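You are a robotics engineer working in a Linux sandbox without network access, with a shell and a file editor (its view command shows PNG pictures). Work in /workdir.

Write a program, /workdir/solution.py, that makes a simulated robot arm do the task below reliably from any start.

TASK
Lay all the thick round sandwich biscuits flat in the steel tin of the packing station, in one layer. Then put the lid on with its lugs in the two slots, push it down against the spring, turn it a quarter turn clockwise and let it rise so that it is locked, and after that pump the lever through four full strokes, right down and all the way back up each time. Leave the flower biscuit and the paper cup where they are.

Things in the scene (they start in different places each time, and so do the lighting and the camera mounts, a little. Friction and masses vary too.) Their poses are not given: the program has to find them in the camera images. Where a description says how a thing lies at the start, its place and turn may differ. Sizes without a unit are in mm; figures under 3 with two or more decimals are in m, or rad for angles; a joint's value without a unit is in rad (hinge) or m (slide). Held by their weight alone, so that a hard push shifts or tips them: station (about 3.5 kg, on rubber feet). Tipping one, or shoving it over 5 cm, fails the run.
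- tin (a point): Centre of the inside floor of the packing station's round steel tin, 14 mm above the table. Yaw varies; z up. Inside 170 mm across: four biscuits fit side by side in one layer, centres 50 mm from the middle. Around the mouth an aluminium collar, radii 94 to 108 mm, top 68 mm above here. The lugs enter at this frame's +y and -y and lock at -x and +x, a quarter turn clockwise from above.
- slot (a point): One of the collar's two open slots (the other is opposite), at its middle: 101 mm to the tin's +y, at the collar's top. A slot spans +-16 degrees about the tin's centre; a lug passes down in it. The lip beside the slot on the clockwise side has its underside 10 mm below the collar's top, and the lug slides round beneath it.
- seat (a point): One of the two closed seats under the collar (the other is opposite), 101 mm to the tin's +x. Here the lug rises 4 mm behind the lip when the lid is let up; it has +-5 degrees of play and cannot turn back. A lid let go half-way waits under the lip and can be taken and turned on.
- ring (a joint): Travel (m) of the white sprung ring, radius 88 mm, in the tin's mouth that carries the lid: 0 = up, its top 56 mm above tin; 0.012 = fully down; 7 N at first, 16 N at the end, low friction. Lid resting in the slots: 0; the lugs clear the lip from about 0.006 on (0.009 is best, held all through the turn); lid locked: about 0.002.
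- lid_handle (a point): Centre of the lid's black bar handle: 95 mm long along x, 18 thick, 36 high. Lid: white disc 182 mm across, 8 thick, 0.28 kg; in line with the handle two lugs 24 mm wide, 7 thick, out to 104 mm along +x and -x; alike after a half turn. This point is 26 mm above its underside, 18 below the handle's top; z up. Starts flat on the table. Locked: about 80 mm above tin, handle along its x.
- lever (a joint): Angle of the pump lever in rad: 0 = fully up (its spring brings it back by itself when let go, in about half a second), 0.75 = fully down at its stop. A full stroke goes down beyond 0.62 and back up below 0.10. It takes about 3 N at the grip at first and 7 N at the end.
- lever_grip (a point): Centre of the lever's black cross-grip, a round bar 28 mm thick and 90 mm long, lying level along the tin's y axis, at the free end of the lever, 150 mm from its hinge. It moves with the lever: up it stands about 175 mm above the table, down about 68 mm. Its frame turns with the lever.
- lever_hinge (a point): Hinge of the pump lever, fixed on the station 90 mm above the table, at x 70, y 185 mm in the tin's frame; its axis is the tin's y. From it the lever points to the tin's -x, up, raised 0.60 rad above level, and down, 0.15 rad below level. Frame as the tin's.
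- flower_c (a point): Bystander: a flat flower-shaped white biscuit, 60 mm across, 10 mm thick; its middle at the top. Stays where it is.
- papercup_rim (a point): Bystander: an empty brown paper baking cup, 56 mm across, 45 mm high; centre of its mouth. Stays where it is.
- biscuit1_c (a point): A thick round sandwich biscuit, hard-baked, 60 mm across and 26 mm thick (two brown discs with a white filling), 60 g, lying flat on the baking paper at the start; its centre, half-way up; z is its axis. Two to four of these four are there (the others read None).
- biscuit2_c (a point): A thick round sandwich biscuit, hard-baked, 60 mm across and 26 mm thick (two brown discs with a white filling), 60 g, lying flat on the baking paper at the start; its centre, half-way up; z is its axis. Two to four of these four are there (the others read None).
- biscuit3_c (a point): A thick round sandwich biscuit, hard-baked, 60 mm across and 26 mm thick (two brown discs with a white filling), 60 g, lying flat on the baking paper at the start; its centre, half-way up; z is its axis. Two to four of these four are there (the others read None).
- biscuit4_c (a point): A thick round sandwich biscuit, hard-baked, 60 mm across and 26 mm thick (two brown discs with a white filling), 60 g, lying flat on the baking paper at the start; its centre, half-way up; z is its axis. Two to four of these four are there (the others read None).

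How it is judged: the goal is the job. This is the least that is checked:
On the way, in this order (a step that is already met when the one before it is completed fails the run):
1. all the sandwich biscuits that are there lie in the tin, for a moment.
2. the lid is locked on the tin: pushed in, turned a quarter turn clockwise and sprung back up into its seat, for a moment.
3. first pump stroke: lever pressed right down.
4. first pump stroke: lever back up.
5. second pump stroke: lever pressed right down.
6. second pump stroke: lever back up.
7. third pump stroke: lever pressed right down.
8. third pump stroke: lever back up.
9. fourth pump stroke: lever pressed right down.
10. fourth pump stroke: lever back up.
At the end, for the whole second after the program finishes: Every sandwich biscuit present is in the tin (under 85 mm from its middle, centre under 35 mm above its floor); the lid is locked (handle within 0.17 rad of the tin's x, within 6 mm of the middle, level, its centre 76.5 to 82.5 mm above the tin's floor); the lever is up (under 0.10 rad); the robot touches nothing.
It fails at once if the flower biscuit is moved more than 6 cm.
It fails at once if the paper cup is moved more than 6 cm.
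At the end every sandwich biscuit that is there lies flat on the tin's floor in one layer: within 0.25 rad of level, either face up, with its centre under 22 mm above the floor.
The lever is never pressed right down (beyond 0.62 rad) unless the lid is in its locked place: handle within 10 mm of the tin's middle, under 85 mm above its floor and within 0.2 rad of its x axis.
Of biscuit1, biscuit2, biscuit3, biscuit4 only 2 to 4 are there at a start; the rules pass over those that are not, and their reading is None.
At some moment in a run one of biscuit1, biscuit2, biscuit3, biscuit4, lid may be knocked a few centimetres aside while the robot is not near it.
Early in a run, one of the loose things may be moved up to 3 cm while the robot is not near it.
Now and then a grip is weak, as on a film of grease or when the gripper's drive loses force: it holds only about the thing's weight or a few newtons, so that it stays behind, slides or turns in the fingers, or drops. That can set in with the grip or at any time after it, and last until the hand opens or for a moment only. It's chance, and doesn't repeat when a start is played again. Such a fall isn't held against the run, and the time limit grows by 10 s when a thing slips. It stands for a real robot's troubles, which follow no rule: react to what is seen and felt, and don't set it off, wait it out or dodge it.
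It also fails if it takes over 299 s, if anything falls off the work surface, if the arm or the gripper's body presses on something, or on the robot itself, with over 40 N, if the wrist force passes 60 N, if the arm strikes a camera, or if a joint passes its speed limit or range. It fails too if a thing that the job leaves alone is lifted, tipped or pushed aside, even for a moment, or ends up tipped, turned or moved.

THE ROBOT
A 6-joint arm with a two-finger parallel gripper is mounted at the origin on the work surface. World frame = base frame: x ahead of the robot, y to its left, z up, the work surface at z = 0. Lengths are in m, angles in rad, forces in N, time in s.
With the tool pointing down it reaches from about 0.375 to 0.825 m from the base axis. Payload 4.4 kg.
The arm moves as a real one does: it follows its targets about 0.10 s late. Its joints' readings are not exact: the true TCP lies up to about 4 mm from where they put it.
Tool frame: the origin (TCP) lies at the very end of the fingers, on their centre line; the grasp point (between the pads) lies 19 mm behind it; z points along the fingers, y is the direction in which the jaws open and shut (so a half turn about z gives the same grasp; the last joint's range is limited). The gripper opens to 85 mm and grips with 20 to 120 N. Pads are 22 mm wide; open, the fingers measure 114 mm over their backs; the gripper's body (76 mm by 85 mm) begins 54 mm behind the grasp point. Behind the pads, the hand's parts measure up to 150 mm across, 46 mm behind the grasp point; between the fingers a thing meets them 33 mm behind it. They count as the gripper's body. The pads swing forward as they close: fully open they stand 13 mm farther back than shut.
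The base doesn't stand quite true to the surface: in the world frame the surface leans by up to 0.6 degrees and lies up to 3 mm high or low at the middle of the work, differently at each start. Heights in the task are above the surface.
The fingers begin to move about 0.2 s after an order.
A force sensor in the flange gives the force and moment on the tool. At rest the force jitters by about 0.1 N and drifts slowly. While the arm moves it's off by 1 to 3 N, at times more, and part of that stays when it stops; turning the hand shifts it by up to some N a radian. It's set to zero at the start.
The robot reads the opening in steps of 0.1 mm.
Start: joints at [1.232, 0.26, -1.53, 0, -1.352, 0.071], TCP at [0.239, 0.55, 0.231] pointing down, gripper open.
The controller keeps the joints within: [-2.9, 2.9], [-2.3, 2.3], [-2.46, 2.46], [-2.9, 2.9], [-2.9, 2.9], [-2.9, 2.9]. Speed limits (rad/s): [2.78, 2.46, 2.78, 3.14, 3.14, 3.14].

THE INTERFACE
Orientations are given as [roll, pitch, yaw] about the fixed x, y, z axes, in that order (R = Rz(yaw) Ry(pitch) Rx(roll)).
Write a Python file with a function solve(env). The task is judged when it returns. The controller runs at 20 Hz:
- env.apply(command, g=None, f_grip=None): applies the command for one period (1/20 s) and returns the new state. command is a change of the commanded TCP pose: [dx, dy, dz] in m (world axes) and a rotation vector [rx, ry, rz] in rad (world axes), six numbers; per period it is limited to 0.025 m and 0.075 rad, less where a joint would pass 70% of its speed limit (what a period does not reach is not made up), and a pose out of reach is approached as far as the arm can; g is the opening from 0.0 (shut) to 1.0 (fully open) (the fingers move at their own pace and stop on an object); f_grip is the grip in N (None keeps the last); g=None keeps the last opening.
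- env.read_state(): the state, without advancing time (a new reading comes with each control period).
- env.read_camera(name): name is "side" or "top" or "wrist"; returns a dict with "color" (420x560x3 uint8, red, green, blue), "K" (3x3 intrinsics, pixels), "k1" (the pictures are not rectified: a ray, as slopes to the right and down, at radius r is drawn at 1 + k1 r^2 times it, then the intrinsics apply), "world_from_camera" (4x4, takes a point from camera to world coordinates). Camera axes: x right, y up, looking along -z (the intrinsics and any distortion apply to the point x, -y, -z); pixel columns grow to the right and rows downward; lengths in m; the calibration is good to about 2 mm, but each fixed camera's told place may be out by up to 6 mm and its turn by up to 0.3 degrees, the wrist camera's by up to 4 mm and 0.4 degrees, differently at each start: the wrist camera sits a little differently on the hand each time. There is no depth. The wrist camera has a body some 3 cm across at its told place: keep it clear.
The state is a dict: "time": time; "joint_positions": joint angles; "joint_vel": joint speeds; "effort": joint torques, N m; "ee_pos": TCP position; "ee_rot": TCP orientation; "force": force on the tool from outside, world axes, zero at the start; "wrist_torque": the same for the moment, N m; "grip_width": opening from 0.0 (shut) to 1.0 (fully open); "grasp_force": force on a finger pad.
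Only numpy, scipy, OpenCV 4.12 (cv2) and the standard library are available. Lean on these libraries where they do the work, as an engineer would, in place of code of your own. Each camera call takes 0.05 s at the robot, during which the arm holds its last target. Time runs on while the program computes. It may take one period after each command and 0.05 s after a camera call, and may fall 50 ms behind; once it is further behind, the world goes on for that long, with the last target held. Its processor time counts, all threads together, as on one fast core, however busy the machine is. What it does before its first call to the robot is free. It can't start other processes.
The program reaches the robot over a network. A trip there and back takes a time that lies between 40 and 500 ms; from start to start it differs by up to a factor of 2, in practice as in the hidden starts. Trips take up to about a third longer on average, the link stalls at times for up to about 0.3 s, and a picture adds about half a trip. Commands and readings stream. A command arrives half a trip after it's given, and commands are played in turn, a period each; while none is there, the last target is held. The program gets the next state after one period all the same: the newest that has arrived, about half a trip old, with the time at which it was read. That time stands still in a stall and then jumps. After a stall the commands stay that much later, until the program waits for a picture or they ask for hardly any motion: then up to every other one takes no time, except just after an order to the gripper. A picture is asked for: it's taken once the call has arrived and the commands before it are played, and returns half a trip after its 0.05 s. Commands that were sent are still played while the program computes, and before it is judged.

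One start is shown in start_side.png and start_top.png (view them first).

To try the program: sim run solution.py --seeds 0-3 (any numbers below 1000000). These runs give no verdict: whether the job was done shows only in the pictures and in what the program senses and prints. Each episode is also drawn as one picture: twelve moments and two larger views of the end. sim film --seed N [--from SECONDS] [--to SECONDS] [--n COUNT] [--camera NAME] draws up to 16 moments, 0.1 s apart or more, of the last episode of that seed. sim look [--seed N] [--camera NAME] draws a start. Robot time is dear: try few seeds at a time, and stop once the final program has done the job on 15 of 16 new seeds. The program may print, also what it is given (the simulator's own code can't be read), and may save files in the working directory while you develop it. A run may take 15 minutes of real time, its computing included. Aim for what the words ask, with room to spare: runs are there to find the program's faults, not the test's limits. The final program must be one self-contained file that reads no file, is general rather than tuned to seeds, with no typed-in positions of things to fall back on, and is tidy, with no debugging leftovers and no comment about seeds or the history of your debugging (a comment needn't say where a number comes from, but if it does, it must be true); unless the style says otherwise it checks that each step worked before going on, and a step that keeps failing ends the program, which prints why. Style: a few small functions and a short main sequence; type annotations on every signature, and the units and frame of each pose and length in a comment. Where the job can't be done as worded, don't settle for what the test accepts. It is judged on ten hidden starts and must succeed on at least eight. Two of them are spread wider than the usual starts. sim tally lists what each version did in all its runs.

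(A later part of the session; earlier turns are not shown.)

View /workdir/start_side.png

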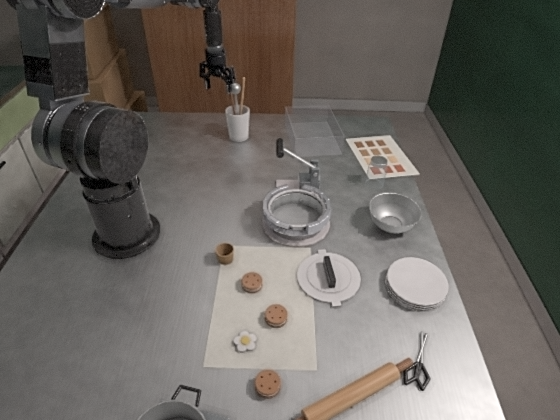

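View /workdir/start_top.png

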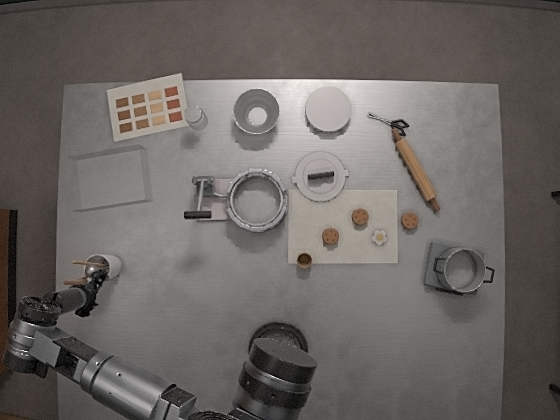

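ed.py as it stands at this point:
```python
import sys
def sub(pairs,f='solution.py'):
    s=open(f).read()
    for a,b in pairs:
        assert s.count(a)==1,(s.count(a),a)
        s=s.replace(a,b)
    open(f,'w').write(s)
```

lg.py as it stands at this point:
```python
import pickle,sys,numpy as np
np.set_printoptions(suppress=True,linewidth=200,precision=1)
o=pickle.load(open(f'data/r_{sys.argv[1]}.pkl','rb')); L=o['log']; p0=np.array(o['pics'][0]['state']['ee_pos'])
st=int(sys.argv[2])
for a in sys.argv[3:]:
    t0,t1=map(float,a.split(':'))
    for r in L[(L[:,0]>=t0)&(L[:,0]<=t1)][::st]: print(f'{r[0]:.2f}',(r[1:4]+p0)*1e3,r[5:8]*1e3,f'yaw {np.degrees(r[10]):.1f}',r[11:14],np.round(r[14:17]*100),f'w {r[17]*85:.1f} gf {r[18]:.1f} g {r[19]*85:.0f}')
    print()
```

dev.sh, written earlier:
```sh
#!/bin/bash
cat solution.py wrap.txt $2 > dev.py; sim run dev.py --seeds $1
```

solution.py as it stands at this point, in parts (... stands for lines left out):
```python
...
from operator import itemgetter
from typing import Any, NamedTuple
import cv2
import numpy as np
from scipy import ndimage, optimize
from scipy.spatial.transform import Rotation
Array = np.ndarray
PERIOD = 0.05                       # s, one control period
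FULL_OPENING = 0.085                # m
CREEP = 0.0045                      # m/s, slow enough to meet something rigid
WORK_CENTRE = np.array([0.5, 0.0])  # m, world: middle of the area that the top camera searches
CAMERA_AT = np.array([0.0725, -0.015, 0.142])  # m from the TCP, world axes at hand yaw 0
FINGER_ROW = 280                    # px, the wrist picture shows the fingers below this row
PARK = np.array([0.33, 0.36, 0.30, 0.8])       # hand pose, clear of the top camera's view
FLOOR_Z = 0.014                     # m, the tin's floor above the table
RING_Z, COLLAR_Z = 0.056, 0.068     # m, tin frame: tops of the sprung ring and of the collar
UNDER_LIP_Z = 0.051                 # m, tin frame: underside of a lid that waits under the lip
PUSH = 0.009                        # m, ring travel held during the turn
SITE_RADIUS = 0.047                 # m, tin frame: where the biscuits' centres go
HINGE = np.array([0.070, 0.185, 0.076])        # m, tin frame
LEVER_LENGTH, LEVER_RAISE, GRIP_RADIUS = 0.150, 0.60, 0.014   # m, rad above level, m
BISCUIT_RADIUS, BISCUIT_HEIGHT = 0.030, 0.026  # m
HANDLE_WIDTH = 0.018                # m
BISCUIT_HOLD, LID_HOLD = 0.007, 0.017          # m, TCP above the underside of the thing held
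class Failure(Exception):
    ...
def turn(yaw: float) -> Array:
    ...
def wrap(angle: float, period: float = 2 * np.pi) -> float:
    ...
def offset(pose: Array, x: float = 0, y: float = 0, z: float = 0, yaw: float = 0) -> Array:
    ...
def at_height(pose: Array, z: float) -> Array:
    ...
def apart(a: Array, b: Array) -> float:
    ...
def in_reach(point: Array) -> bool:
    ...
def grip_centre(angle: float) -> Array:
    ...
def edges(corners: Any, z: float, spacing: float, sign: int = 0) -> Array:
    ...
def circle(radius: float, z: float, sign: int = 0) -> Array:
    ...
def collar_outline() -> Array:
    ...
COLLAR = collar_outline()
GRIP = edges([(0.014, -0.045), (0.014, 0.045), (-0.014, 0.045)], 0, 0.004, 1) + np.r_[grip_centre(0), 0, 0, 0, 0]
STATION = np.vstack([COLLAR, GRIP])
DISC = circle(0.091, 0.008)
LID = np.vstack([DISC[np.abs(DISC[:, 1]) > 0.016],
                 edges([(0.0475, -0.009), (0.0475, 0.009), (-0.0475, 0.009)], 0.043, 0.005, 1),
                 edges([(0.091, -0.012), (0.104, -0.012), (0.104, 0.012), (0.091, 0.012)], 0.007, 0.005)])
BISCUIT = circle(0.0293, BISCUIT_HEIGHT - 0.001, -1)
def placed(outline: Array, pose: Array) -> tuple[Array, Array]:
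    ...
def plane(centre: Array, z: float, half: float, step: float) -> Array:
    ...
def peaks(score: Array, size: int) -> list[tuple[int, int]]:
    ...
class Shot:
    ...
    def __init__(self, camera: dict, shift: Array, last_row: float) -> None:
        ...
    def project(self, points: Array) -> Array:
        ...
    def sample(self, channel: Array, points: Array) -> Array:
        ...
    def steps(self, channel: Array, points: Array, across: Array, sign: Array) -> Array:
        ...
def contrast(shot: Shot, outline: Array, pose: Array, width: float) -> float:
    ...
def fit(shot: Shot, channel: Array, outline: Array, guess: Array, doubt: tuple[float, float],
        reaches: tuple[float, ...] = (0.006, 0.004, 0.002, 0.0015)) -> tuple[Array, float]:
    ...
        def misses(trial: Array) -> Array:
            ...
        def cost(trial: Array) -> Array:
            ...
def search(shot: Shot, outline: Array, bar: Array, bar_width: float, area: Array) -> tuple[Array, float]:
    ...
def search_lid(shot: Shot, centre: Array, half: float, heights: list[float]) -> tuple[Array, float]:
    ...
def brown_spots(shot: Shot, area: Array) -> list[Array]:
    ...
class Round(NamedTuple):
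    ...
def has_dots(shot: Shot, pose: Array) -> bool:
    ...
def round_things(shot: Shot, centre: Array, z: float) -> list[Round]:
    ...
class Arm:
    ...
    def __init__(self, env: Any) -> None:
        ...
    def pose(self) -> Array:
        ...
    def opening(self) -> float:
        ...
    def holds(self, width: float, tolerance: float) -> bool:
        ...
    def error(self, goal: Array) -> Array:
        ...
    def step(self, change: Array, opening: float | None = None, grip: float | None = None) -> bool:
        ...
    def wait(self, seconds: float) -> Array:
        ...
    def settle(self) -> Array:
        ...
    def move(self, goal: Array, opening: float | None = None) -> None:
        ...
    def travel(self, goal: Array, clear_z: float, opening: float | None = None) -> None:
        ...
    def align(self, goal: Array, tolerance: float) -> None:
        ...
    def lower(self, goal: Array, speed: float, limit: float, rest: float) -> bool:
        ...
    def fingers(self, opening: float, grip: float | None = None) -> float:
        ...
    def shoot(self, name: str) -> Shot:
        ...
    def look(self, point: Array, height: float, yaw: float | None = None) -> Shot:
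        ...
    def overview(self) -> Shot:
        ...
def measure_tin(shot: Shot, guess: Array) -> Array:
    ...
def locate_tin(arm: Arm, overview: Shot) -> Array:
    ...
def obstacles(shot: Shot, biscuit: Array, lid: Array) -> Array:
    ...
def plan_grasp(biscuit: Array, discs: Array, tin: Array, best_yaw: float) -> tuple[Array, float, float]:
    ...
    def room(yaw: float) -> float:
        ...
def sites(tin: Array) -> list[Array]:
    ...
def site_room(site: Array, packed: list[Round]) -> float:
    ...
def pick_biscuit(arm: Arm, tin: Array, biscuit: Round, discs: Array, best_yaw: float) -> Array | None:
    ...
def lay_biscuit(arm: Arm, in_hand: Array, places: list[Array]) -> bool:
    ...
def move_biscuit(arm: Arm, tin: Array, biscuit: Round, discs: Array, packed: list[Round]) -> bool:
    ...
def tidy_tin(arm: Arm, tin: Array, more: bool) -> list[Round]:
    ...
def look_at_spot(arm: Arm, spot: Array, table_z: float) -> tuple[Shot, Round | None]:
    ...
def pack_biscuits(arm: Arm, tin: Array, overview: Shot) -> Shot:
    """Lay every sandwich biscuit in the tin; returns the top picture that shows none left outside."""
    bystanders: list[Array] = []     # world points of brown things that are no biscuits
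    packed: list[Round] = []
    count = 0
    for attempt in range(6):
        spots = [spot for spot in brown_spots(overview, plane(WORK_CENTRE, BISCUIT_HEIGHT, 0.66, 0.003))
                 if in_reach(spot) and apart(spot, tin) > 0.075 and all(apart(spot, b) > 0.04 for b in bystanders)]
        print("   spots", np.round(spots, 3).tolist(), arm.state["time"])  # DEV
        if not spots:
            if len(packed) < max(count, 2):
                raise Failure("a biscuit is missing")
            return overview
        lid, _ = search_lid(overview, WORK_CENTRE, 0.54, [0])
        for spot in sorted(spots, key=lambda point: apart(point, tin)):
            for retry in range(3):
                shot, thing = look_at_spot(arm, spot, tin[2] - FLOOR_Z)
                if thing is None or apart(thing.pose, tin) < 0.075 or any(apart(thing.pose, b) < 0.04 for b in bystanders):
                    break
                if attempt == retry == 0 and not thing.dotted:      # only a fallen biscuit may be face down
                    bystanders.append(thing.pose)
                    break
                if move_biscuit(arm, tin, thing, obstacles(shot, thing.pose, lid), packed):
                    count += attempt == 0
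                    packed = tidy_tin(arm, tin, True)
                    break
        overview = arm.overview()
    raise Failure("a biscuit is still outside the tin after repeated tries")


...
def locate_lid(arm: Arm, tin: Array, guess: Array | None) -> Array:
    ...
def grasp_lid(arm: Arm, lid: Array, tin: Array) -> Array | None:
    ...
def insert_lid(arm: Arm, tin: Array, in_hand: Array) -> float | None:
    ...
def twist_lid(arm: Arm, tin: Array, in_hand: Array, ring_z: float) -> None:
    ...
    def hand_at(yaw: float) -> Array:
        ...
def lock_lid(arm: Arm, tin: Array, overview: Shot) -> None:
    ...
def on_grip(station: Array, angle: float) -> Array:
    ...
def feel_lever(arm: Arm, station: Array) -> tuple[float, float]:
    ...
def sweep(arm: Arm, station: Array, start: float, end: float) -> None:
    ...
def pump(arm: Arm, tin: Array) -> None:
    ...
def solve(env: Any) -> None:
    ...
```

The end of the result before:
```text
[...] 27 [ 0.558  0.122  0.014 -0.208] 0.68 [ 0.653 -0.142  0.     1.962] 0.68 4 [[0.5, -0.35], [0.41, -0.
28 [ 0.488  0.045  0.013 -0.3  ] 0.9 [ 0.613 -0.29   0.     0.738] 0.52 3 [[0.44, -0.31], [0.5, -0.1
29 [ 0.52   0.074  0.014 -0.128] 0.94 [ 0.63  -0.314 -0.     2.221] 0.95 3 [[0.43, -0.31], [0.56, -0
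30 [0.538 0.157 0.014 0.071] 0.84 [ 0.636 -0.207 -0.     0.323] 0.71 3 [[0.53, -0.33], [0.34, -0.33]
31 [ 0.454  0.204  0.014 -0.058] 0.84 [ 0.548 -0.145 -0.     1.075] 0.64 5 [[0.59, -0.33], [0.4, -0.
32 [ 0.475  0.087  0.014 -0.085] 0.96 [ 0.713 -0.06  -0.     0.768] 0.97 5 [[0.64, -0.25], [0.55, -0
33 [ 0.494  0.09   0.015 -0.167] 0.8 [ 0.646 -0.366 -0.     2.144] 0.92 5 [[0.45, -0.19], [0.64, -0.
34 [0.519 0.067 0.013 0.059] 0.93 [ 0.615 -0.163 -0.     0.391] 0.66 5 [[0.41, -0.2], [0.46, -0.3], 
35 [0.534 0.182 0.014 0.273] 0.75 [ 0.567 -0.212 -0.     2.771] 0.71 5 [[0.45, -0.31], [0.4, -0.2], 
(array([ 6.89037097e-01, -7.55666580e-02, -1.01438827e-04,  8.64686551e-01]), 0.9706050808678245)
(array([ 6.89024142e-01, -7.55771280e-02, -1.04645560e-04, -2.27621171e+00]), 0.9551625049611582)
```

```bash
cd /workdir; python3 - <<'E'
from ed import sub
sub([('''                if thing is None or apart(thing.pose, tin) < 0.075 or any(apart(thing.pose, b) < 0.04 for b in bystanders):
                    break
                if attempt == retry == 0 and not thing.dotted:      # only a fallen biscuit may be face down
                    bystanders.append(thing.pose)
                    break
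''','''                if thing is None or any(apart(thing.pose, b) < 0.04 for b in bystanders):
                    bystanders += [spot] if attempt else []
                    break
                fallen = retry > 0 or (attempt > 0 and len(packed) < count)     # then it may lie askew or face down
                if not (thing.dotted or fallen):
                    bystanders.append(thing.pose)
                    break
''')])
E
./dev.sh 1,14,25
```

```text
seed 1: ran (168.57 s, 1.7 s of it while the program computed)
  peaks (forces smoothed over 0.04 s; joint_speed as a share of its limit): {'wrist_N': 25.37, 'joint_speed': 0.57}
  printed:
       station [535.3 167.1  14.2 256.9] 0.79
       tin [537.4 157.1   9.9 281.8] 0.94
       tin [543.9 160.1   9.8 282.7] 0.85
       spots [[0.509, -0.396, 0.026], [0.359, -0.219, 0.026], [0.521, -0.273, 0.026]] 10.0167
       round [ 365.1 -226.2   -4.6] 1.0 True
       room 25.0 61
       grasp 59.2 [ 0.3 -0.  -4.6] 19.8833
       lay True [ 0.8 -1.  -0.6  0.4] 58.9 32.425
       round [536.6 209.3   7.5] 1.0 True
    laying a biscuit in the tin again
       room -9.2 -84
       grasp 58.9 [-4.2 -0.  -6.4] 48.45
       lay True [-3.  -0.1 -2.1 -0.4] 59.2 62.3917
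       round [562.1 198.8   7.7] 1.0 True
       round [ 523.  -280.1    1.1] 1.0 False
       round [ 629.  -516.    -4.2] 0.2 False
       round [ 514.4 -405.8   -4.2] 1.0 True
       room 25.0 -29
       grasp 59.1 [ 1.3 -0.  -5.1] 76.7583
       lay True [1.8 0.1 0.8 0.5] 58.9 89.9083
       round [562.  198.1   9.3] 1.0 True
       round [500.6 181.4  11.2] 1.0 True
       spots [] 95.85
       lid [ 567.4 -143.3   -4.3  675.7] 0.8 0.93 99.8417
       ring True [-0.1  0.  -1.1 -0.2]
       pushed [-0.2 -0.4  0.3 -0.7] [-2.01 -0.25 13.4   0.03]
       turned [ 0.4  0.4  0.3 -4.4] [-6.16 -4.43 12.92  0.25] 0.017181147540983606
       lid [  539.9   157.9    64.8 -2852.8] 0.66 0.82 129.8583
       stroke 1.9 7.1 [ 0.5 -1.2 -1.2 -3.4]
       stroke -0.7 7.0 [-0.9  0.1 -1.1  4. ]
       stroke -0.6 7.5 [-0.4  0.2 -0.7  5.7]
       stroke -0.6 7.7 [-0.8  0.1 -1.   4. ]
    done
    rec 427668
seed 14: ran (221.68 s, 1.73 s of it while the program computed)
  peaks (forces smoothed over 0.04 s; joint_speed as a share of its limit): {'wrist_N': 35.35, 'joint_speed': 0.57}
  printed:
       station [540.1  89.8  13.8 141.7] 0.66
       tin [554.7  88.3   9.6 219.5] 0.84
       tin [554.7  90.2  10.  221.8] 0.89
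       spots [[0.446, -0.363, 0.026], [0.488, -0.261, 0.026], [0.533, -0.093, 0.026], [0.407, -0.198, 0.026], [0.284, -0.303, 0.026]] 10.5833
       round [534.5 -96.9  -4.8] 1.0 True
       room 25.0 58
       grasp 59.1 [ 1. -0. -5.] 20.5917
       lay True [ 0.7 -0.8  0.1 -0.9] 58.9 32.0833
       round [577.2 129.4   9.6] 1.0 True
       round [ 408.8 -201.7   -5.1] 1.0 True
       round [ 490.6 -266.6   -4.7] 1.0 True
       room 25.0 -32
       grasp 59.1 [-1.1  0.  -5.3] 44.5167
       lay False [ -1.8   0.1 -22.5   1.2] 58.9 51.5167
    that place is taken
       lay True [ 0.9 -0.7  0.2  0.3] 58.9 62.175
       round [550.4 143.3  10.8] 1.0 True
       round [591.7  63.8   9.4] 1.0 True
    laying a biscuit in the tin again
       room -9.6 -87
       grasp 58.9 [-6.6 -0.  -5.8] 74.7083
       lay False [ 2.1 -0.5  2.   0. ] 58.9 89.075
       round [577.  128.2   9.8] 1.0 True
       round [592.3  64.1   8.8] 1.0 True
       round [ 489.6 -266.3   -3.9] 1.0 True
       room 25.0 -32
       grasp 59.1 [ 1.3 -0.  -4.8] 101.7583
       lay True [ 1.5  0.1  0.7 -0.1] 58.9 113.8083
       round [515.3 114.1  10.7] 1.0 True
       round [576.5 127.9  10.4] 1.0 True
       round [591.7  63.9   9.4] 1.0 True
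       round [ 447.2 -368.9   -5.4] 1.0 True
       room 25.0 33
       grasp 59.1 [ 1.6 -0.  -4.7] 124.2833
       lay False [ 1.6  1.2 -2.9  1.3] 58.7 135.8917
       round [528.1  47.2   9.8] 1.0 True
       round [516.  114.5  11.2] 1.0 True
       round [577.  128.3   9.8] 1.0 True
       round [592.1  64.3   9.5] 1.0 True
       round [ 285.  -304.3    4.2] 1.0 False
       spots [] 147.1167
       lid [ 677.5 -221.    -2.6 1792.7] 0.68 0.78 151.6417
       ring True [-0.2  0.7 -0.6  0.1]
       pushed [-0.6  0.6 -0.8  0.8] [ 0.8  -0.18  5.42  0.03]
       turned [ 0.2  0.4 -0.   2.7] [0.34 0.86 5.77 0.28] 0.01705573770491803
       lid [554.3  88.4  65.7 219.2] 0.65 0.75 182.8167
       stroke 0.2 6.9 [-0.3 -0.9 -1.  -1. ]
       stroke -0.0 7.6 [ 0.   0.4 -0.1  5.3]
       stroke 0.0 7.7 [-0.6  0.2 -0.9  3.9]
       stroke 0.0 8.1 [-0.3  0.2 -0.5  4.1]
    done
    rec 427668
seed 25: ran (173.9 s, 2.0 s of it while the program computed)
  peaks (forces smoothed over 0.04 s; joint_speed as a share of its limit): {'wrist_N': 33.34, 'joint_speed': 0.64}
  printed:
       station [ 493.4    3.3   13.8 -155.1] 0.65
       tin [505.8   5.   10.4 -77.3] 0.86
       tin [513.8   5.7  10.7 -67.5] 0.86
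       spots [[0.416, -0.144, 0.026], [0.461, -0.273, 0.026], [0.5, -0.18, 0.026], [0.347, -0.366, 0.026]] 10.6667
       round [ 420.6 -144.7   -4.6] 1.0 True
       round [ 507.6 -182.    -5.6] 1.0 True
       round [ 476.  -264.    -3.4] 0.2 False
       room 18.9 26
       grasp 59.1 [ 1.1 -0.  -4.7] 21.525
       lay True [ 0.4 -1.1  0.   0.5] 58.9 32.975
       round [546.1  36.9   9.9] 1.0 True
       round [ 506.4 -181.9   -4.8] 1.0 True
       room 25.0 -64
       grasp 59.1 [-0.6  0.  -5.2] 46.3333
       lay True [-1.2 -0.6 -0.1  0.2] 58.9 58.0917
       round [545.   37.   11.2] 1.0 True
       round [478.1  41.5  11.1] 1.0 True
       round [ 467.2 -274.6   -3.5] 1.0 True
       room 25.0 -49
       grasp 59.1 [ 1.1  0.  -4.8] 72.0667
       lay True [ 1.3  0.7  0.1 -0.5] 58.9 83.425
       round [545.1  37.   11. ] 1.0 True
       round [477.9  41.7  10.3] 1.0 True
       round [537.6 -31.1  10.8] 1.0 True
       round [ 350.8 -364.     4.8] 1.0 False
       spots [] 95.1167
       lid [ 626.9 -255.8   -4.   124.2] 0.69 0.9 99.7167
       ring True [-0.2  1.1 -1.4  1.5]
       pushed [ 0.2 -0.3  1.4 -0.4] [ 3.    0.1  14.09 -0.05]
       turned [ 0.2 -0.2 -0.1 -5.4] [-0.04  0.79 12.18  0.25] 0.017181147540983606
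       lid [  510.3     4.8    66.1 -3205.7] 0.64 0.75 135.075
       stroke 0.1 7.7 [-0.6 -0.8 -1.2 -1.3]
       stroke 0.6 7.9 [-0.3  0.2 -0.6  5.2]
       stroke 0.6 7.3 [-0.8 -0.  -1.1  3.1]
       stroke 1.0 7.6 [-0.4  0.2 -0.7  4.5]
    done
    rec 427668
seed 1 drawn, picture: /workdir/pics/film_7_1.png
seed 14 drawn, picture: /workdir/pics/film_7_14.png
seed 25 drawn, picture: /workdir/pics/film_7_25.png
3 run
```

```bash
cd /workdir; sed -i "s/k=int(e.pics\[0\]\['K'\]\[0\]\[0\]\*1000)/k=int(abs(np.sum(e.pics[0]['world_from_camera']))*1e6)%10000/" wrap.txt; sim film --seed 1 --from 32 --to 37 --n 12 --camera wrist;  sim film --seed 14 --from 132 --to 139 --n 8 --camera wrist
```

```text
picture: /workdir/pics/part_0_1.png
picture: /workdir/pics/part_1_14.png
```

View /workdir/pics/part_0_1.png

View /workdir/pics/part_1_14.png

View /workdir/pics/film_7_14.png

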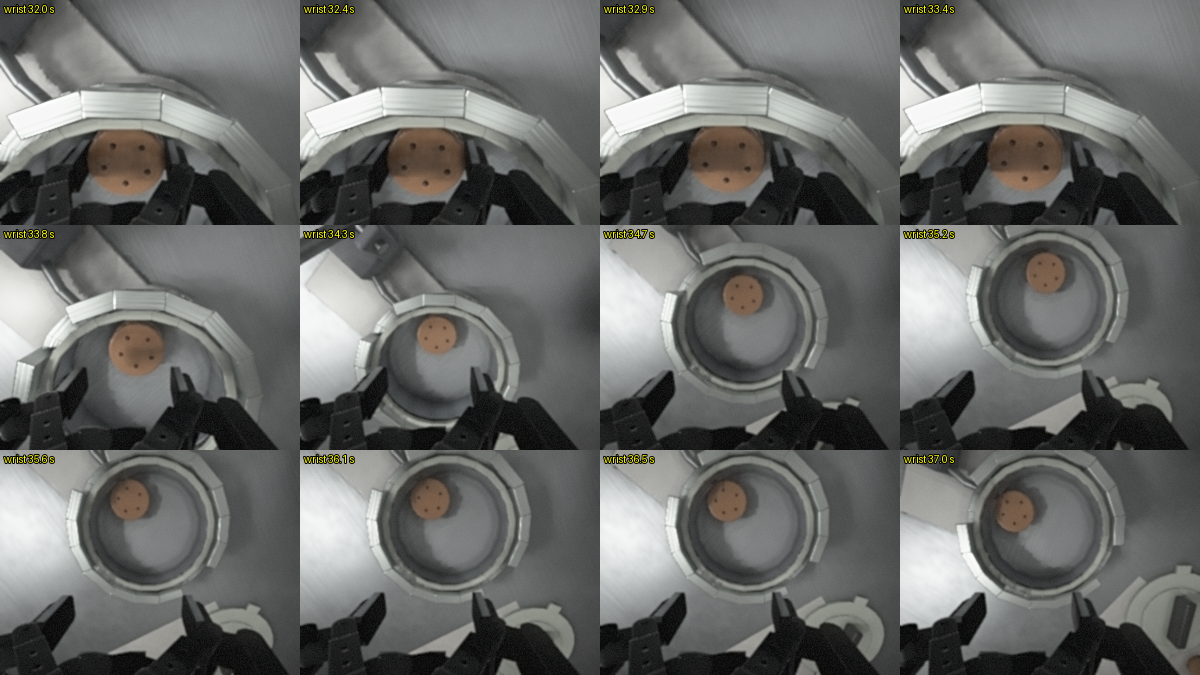

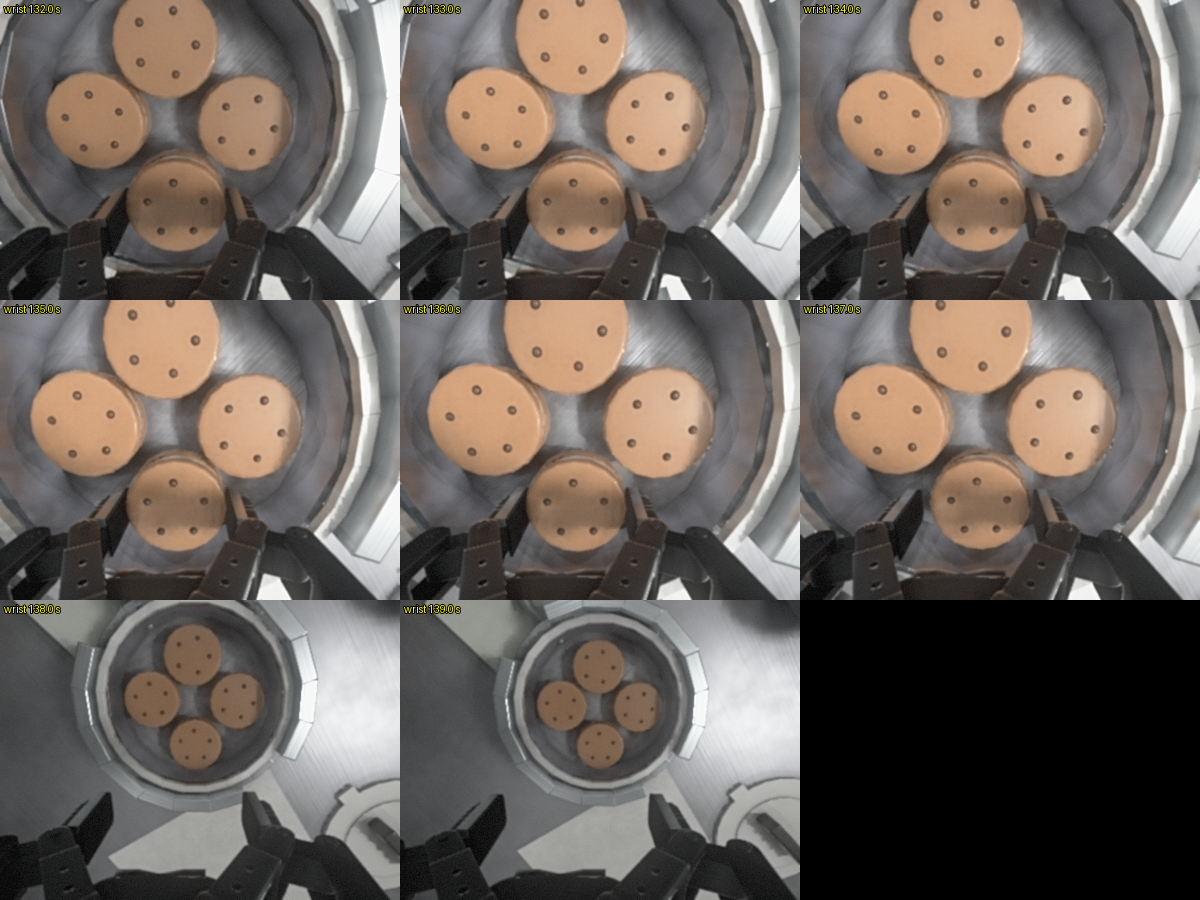

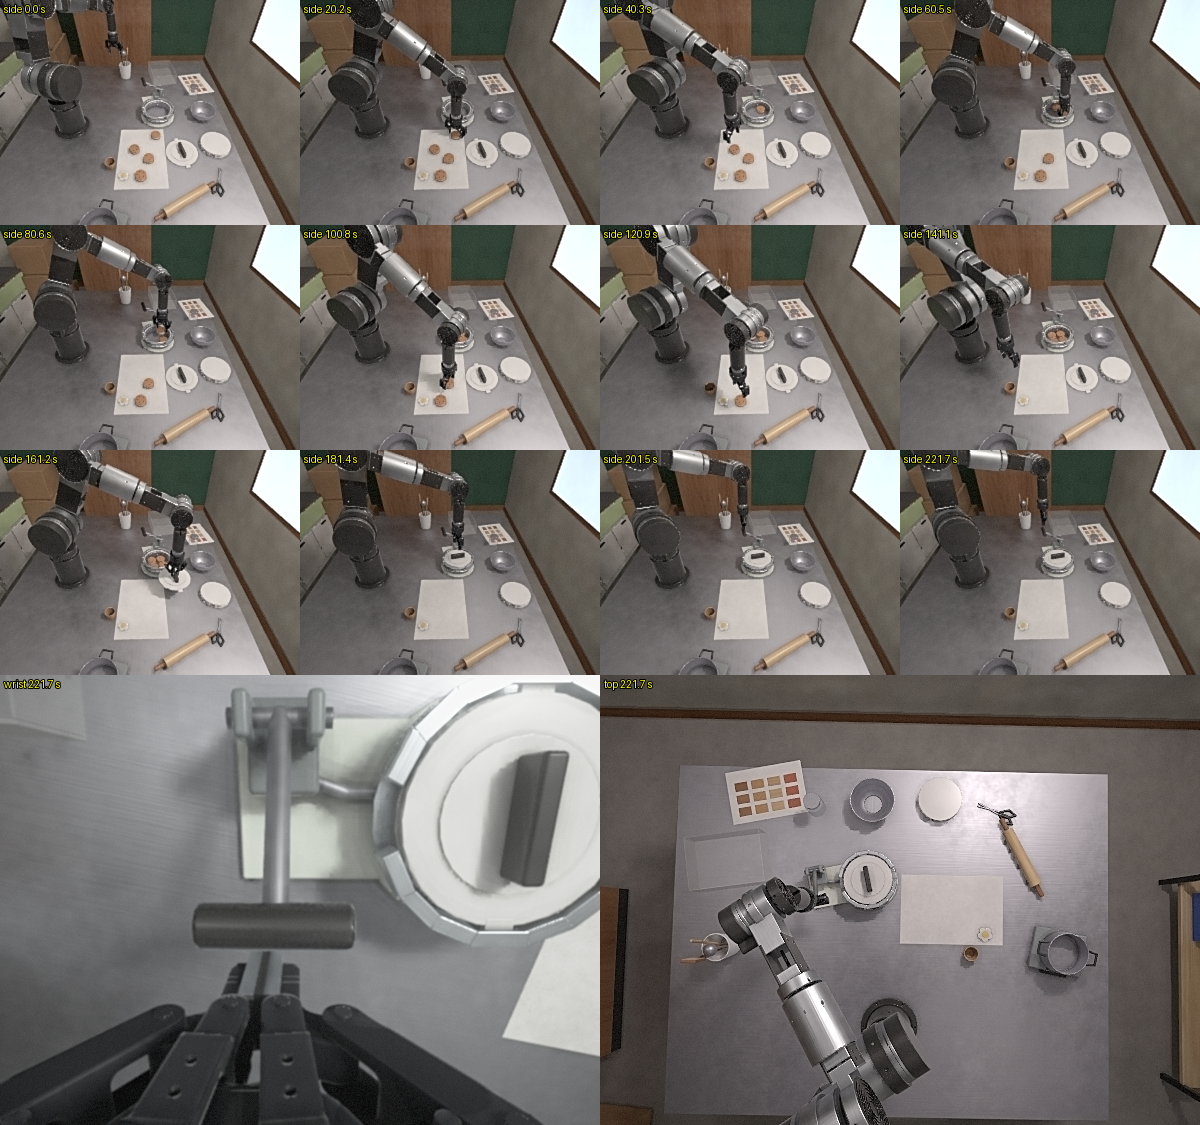

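```bash
cd /workdir; cat > pk.py <<'E'
import pickle,sys,numpy as np
from scipy import ndimage
np.set_printoptions(suppress=True,linewidth=200,precision=1)
for k in sys.argv[1:]:
    L=pickle.load(open(f'data/r_{k}.pkl','rb'))['log']; F=L[:,11:14].copy(); F[:,:2]-=ndimage.median_filter(F[:,:2],(61,1)); n=np.linalg.norm(F,axis=1)
    print(k,L[-1,0])
    for i in np.flatnonzero((n==ndimage.maximum_filter1d(n,60))&(n>16)): print('  ',round(L[i,0],1),F[i],L[i,5:8]*1e3,'w',round(L[i,17]*85,1))
    w=(L[:,19]==0)&(L[:,17]*85>10)&(L[:,18]<8)&(np.abs(np.r_[0,np.diff(L[:,17])])*85<.15)&(ndimage.maximum_filter1d(L[:,18],21,origin=10)>15)
    print('   weak at',np.unique(np.round(L[w,0])))
E
python3 pk.py 427668; python3 lg.py 427668 2 134.8:137 88:89.6
```

```text
427668 220.1917
   20.4 [ 0.2  5.2 17.9] [533.  -97.    0.2] w 59.1
   44.4 [-0.7  1.  17.4] [ 409.4 -202.9    0.3] w 59.1
   74.5 [ 2.9 -3.6 24.8] [550.9 136.7  15.6] w 59.1
   89.2 [-3.6  3.7 35.6] [581.3 135.1  15.7] w 58.9
   101.6 [-0.2  0.4 17.2] [ 488.6 -265.3    0.8] w 59.1
   124.2 [ 2.2  3.2 16.1] [ 445.2 -368.8   -0.7] w 59.1
   136.1 [-5.5  0.4 29.1] [527.1  47.   19.2] w 58.7
   158.7 [-3.   2.  22.7] [ 676.9 -220.7   15.7] w 17.1
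   195.8 [-11.2   2.5  18. ] [458.8 257.3 181.4] w -0.0
   203.3 [-10.9   4.6  16.7] [460.2 257.2 183.2] w -0.0
   211.9 [-11.3   2.2  18.4] [459.4 256.7 181.5] w -0.0
   219.4 [-18.6   4.8  16.8] [460.2 257.  183.1] w -0.0
   weak at [125.]
134.84 [528.   47.3  22.8] [531.9  47.9  26.3] yaw 57.6 [-0.3 -0.2 -0.5] [ 0. -0.  1.] w 58.7 gf 25.5 g 0
134.94 [527.6  47.4  22.3] [532.2  47.9  26.3] yaw 57.6 [ 0.  -0.4 -1. ] [ 0. -2.  0.] w 58.7 gf 25.5 g 0
135.05 [527.3  47.4  21.9] [530.8  47.7  25.1] yaw 57.6 [-0.6  0.2 -0.7] [-0. -0.  0.] w 58.7 gf 25.5 g 0
135.14 [527.1  47.5  21.4] [529.   47.4  23.8] yaw 57.6 [-0.  -0.  -0.2] [1. 2. 0.] w 58.7 gf 25.5 g 0
135.25 [527.1  47.6  21. ] [527.8  47.2  22.8] yaw 57.6 [-0.2  0.1 -0.9] [ 0.  1. -0.] w 58.7 gf 25.5 g 0
135.35 [527.2  47.7  20.5] [527.5  47.1  22.4] yaw 57.6 [-0.1 -0.3 -0.5] [0. 1. 0.] w 58.7 gf 25.5 g 0
135.44 [527.3  47.8  20.1] [527.6  47.1  22.2] yaw 57.6 [-0.1 -0.2 -0.8] [1. 0. 1.] w 58.7 gf 25.5 g 0
135.54 [527.4  48.   19.6] [527.7  47.1  21.9] yaw 57.6 [-0.1 -0.2 -0.8] [1. 0. 1.] w 58.7 gf 25.5 g 0
135.65 [527.6  48.1  19.2] [527.4  47.1  21.1] yaw 57.6 [-0.1 -0.2 -0.4] [0. 1. 0.] w 58.7 gf 25.5 g 0
135.74 [527.7  48.2  18.7] [527.2  47.1  20.2] yaw 57.6 [-0.2  0.  -0.9] [1. 0. 0.] w 58.7 gf 25.5 g 0
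135.85 [527.9  48.4  18.3] [527.   47.   19.5] yaw 57.6 [-1.1 -0.4  4. ] [-9.  8. -1.] w 58.7 gf 25.9 g 0
135.95 [527.9  48.4  21.5] [527.   47.   19.3] yaw 57.6 [-3.8  0.4 22.3] [-6. 37.  0.] w 58.7 gf 27.5 g 68
136.04 [527.9  48.4  21.5] [527.1  47.   19.3] yaw 57.5 [-5.7 -0.1 27.1] [-7. 75.  8.] w 58.7 gf 27.9 g 68
136.14 [527.9  48.4  21.5] [527.1  47.   19.2] yaw 57.5 [-5.7  0.3 29.1] [-5. 74.  8.] w 58.7 gf 28.0 g 68
136.24 [527.9  48.4  21.5] [527.1  47.   19.2] yaw 57.5 [-5.7  0.3 28.9] [-5. 74.  7.] w 58.7 gf 28.0 g 68
136.33 [527.9  48.4  21.5] [527.   47.   19.1] yaw 57.5 [ 0.  -0.   0.4] [ 1. -1. -0.] w 65.7 gf 0.0 g 68
136.37 [527.9  48.4  21.5] [527.   47.   19.1] yaw 57.5 [0.1 0.2 0.2] [ 1. -1.  0.] w 67.7 gf 0.0 g 68
136.55 [527.9  48.4  21.5] [527.   47.   19.1] yaw 57.5 [ 0.1 -0.2  0.3] [-0.  1.  0.] w 68.0 gf 0.0 g 68
136.64 [527.9  48.4  21.5] [526.9  47.2  19.1] yaw 57.5 [-0.7 -0.1  0.2] [ 0.  1. -0.] w 68.0 gf 0.0 g 68
136.73 [527.9  48.4  23. ] [526.2  47.6  19.1] yaw 57.6 [-0.1 -0.3 -0.2] [0. 0. 0.] w 68.0 gf 0.0 g 68
136.84 [527.9  48.4  31.3] [525.9  48.   19.3] yaw 57.6 [-0.2 -0.3 -0.3] [ 0. -0.  0.] w 68.0 gf 0.0 g 68
136.94 [527.9  48.4  48.5] [526.   48.1  20.1] yaw 57.6 [ 0.1  0.  -0.2] [ 1. -1. -0.] w 68.0 gf 0.0 g 68

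88.03 [582.2 134.9  18.8] [586.7 135.3  22.9] yaw 57.5 [-0.4 -0.3 -0.3] [ 0. -0.  0.] w 58.9 gf 21.8 g 0
88.11 [581.8 134.8  18.3] [586.3 135.6  22.5] yaw 57.5 [-0.1 -0.7 -0.5] [ 1. -1.  1.] w 58.9 gf 21.8 g 0
88.23 [581.5 134.7  17.9] [583.9 135.6  20.7] yaw 57.6 [ 0.1  0.  -1.1] [ 1.  1. -0.] w 58.9 gf 21.8 g 0
88.33 [581.5 134.5  17.4] [582.6 135.4  19.6] yaw 57.6 [-0.  -0.4 -1.5] [1. 1. 1.] w 58.9 gf 21.8 g 0
88.42 [581.6 134.4  17. ] [582.  135.3  18.9] yaw 57.6 [ 0.4 -0.6 -0.7] [1. 1. 0.] w 58.9 gf 21.8 g 0
88.53 [581.8 134.4  16.5] [581.7 135.2  18.4] yaw 57.6 [ 0.3 -0.7 -0.7] [0. 1. 0.] w 58.9 gf 21.8 g 0
88.62 [582.  134.3  16.1] [581.6 135.2  18.2] yaw 57.6 [ 0.1 -0.5 -0.7] [0. 0. 0.] w 58.9 gf 21.8 g 0
88.72 [582.2 134.2  15.6] [581.8 135.2  18.1] yaw 57.6 [ 0.4 -0.6 -0.3] [0. 0. 1.] w 58.9 gf 21.8 g 0
88.83 [582.4 134.1  15.2] [581.8 135.2  17.6] yaw 57.6 [-0.1 -0.2 -0.1] [ 1.  1. -0.] w 58.9 gf 21.8 g 0
88.92 [582.6 134.1  15.1] [581.5 135.1  16.7] yaw 57.6 [ 0.1 -0.3 -0.1] [0. 1. 1.] w 58.9 gf 21.8 g 0
89.03 [582.8 134.   15.1] [581.3 135.1  15.8] yaw 57.6 [-1.5  3.7 26.7] [28. 11. -2.] w 58.9 gf 24.1 g 0
89.13 [582.8 134.   17.8] [581.3 135.1  15.7] yaw 57.6 [-3.4  3.6 35.4] [25. 42. -3.] w 58.9 gf 24.8 g 68
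89.22 [582.8 134.   17.8] [581.3 135.1  15.7] yaw 57.6 [-3.7  3.6 35.1] [24. 45. -4.] w 58.9 gf 24.8 g 68
89.33 [582.8 134.   17.8] [581.3 135.1  15.7] yaw 57.6 [-3.5  3.8 35.3] [23. 44. -3.] w 58.9 gf 24.8 g 68
89.42 [582.8 134.   17.8] [581.3 135.1  15.7] yaw 57.6 [-3.4  3.7 35.3] [24. 44. -4.] w 58.9 gf 24.8 g 68
89.53 [582.8 134.   17.8] [581.2 135.   15.5] yaw 57.6 [0.3 0.2 1.5] [ 3. -3.  0.] w 65.8 gf 0.0 g 68
```

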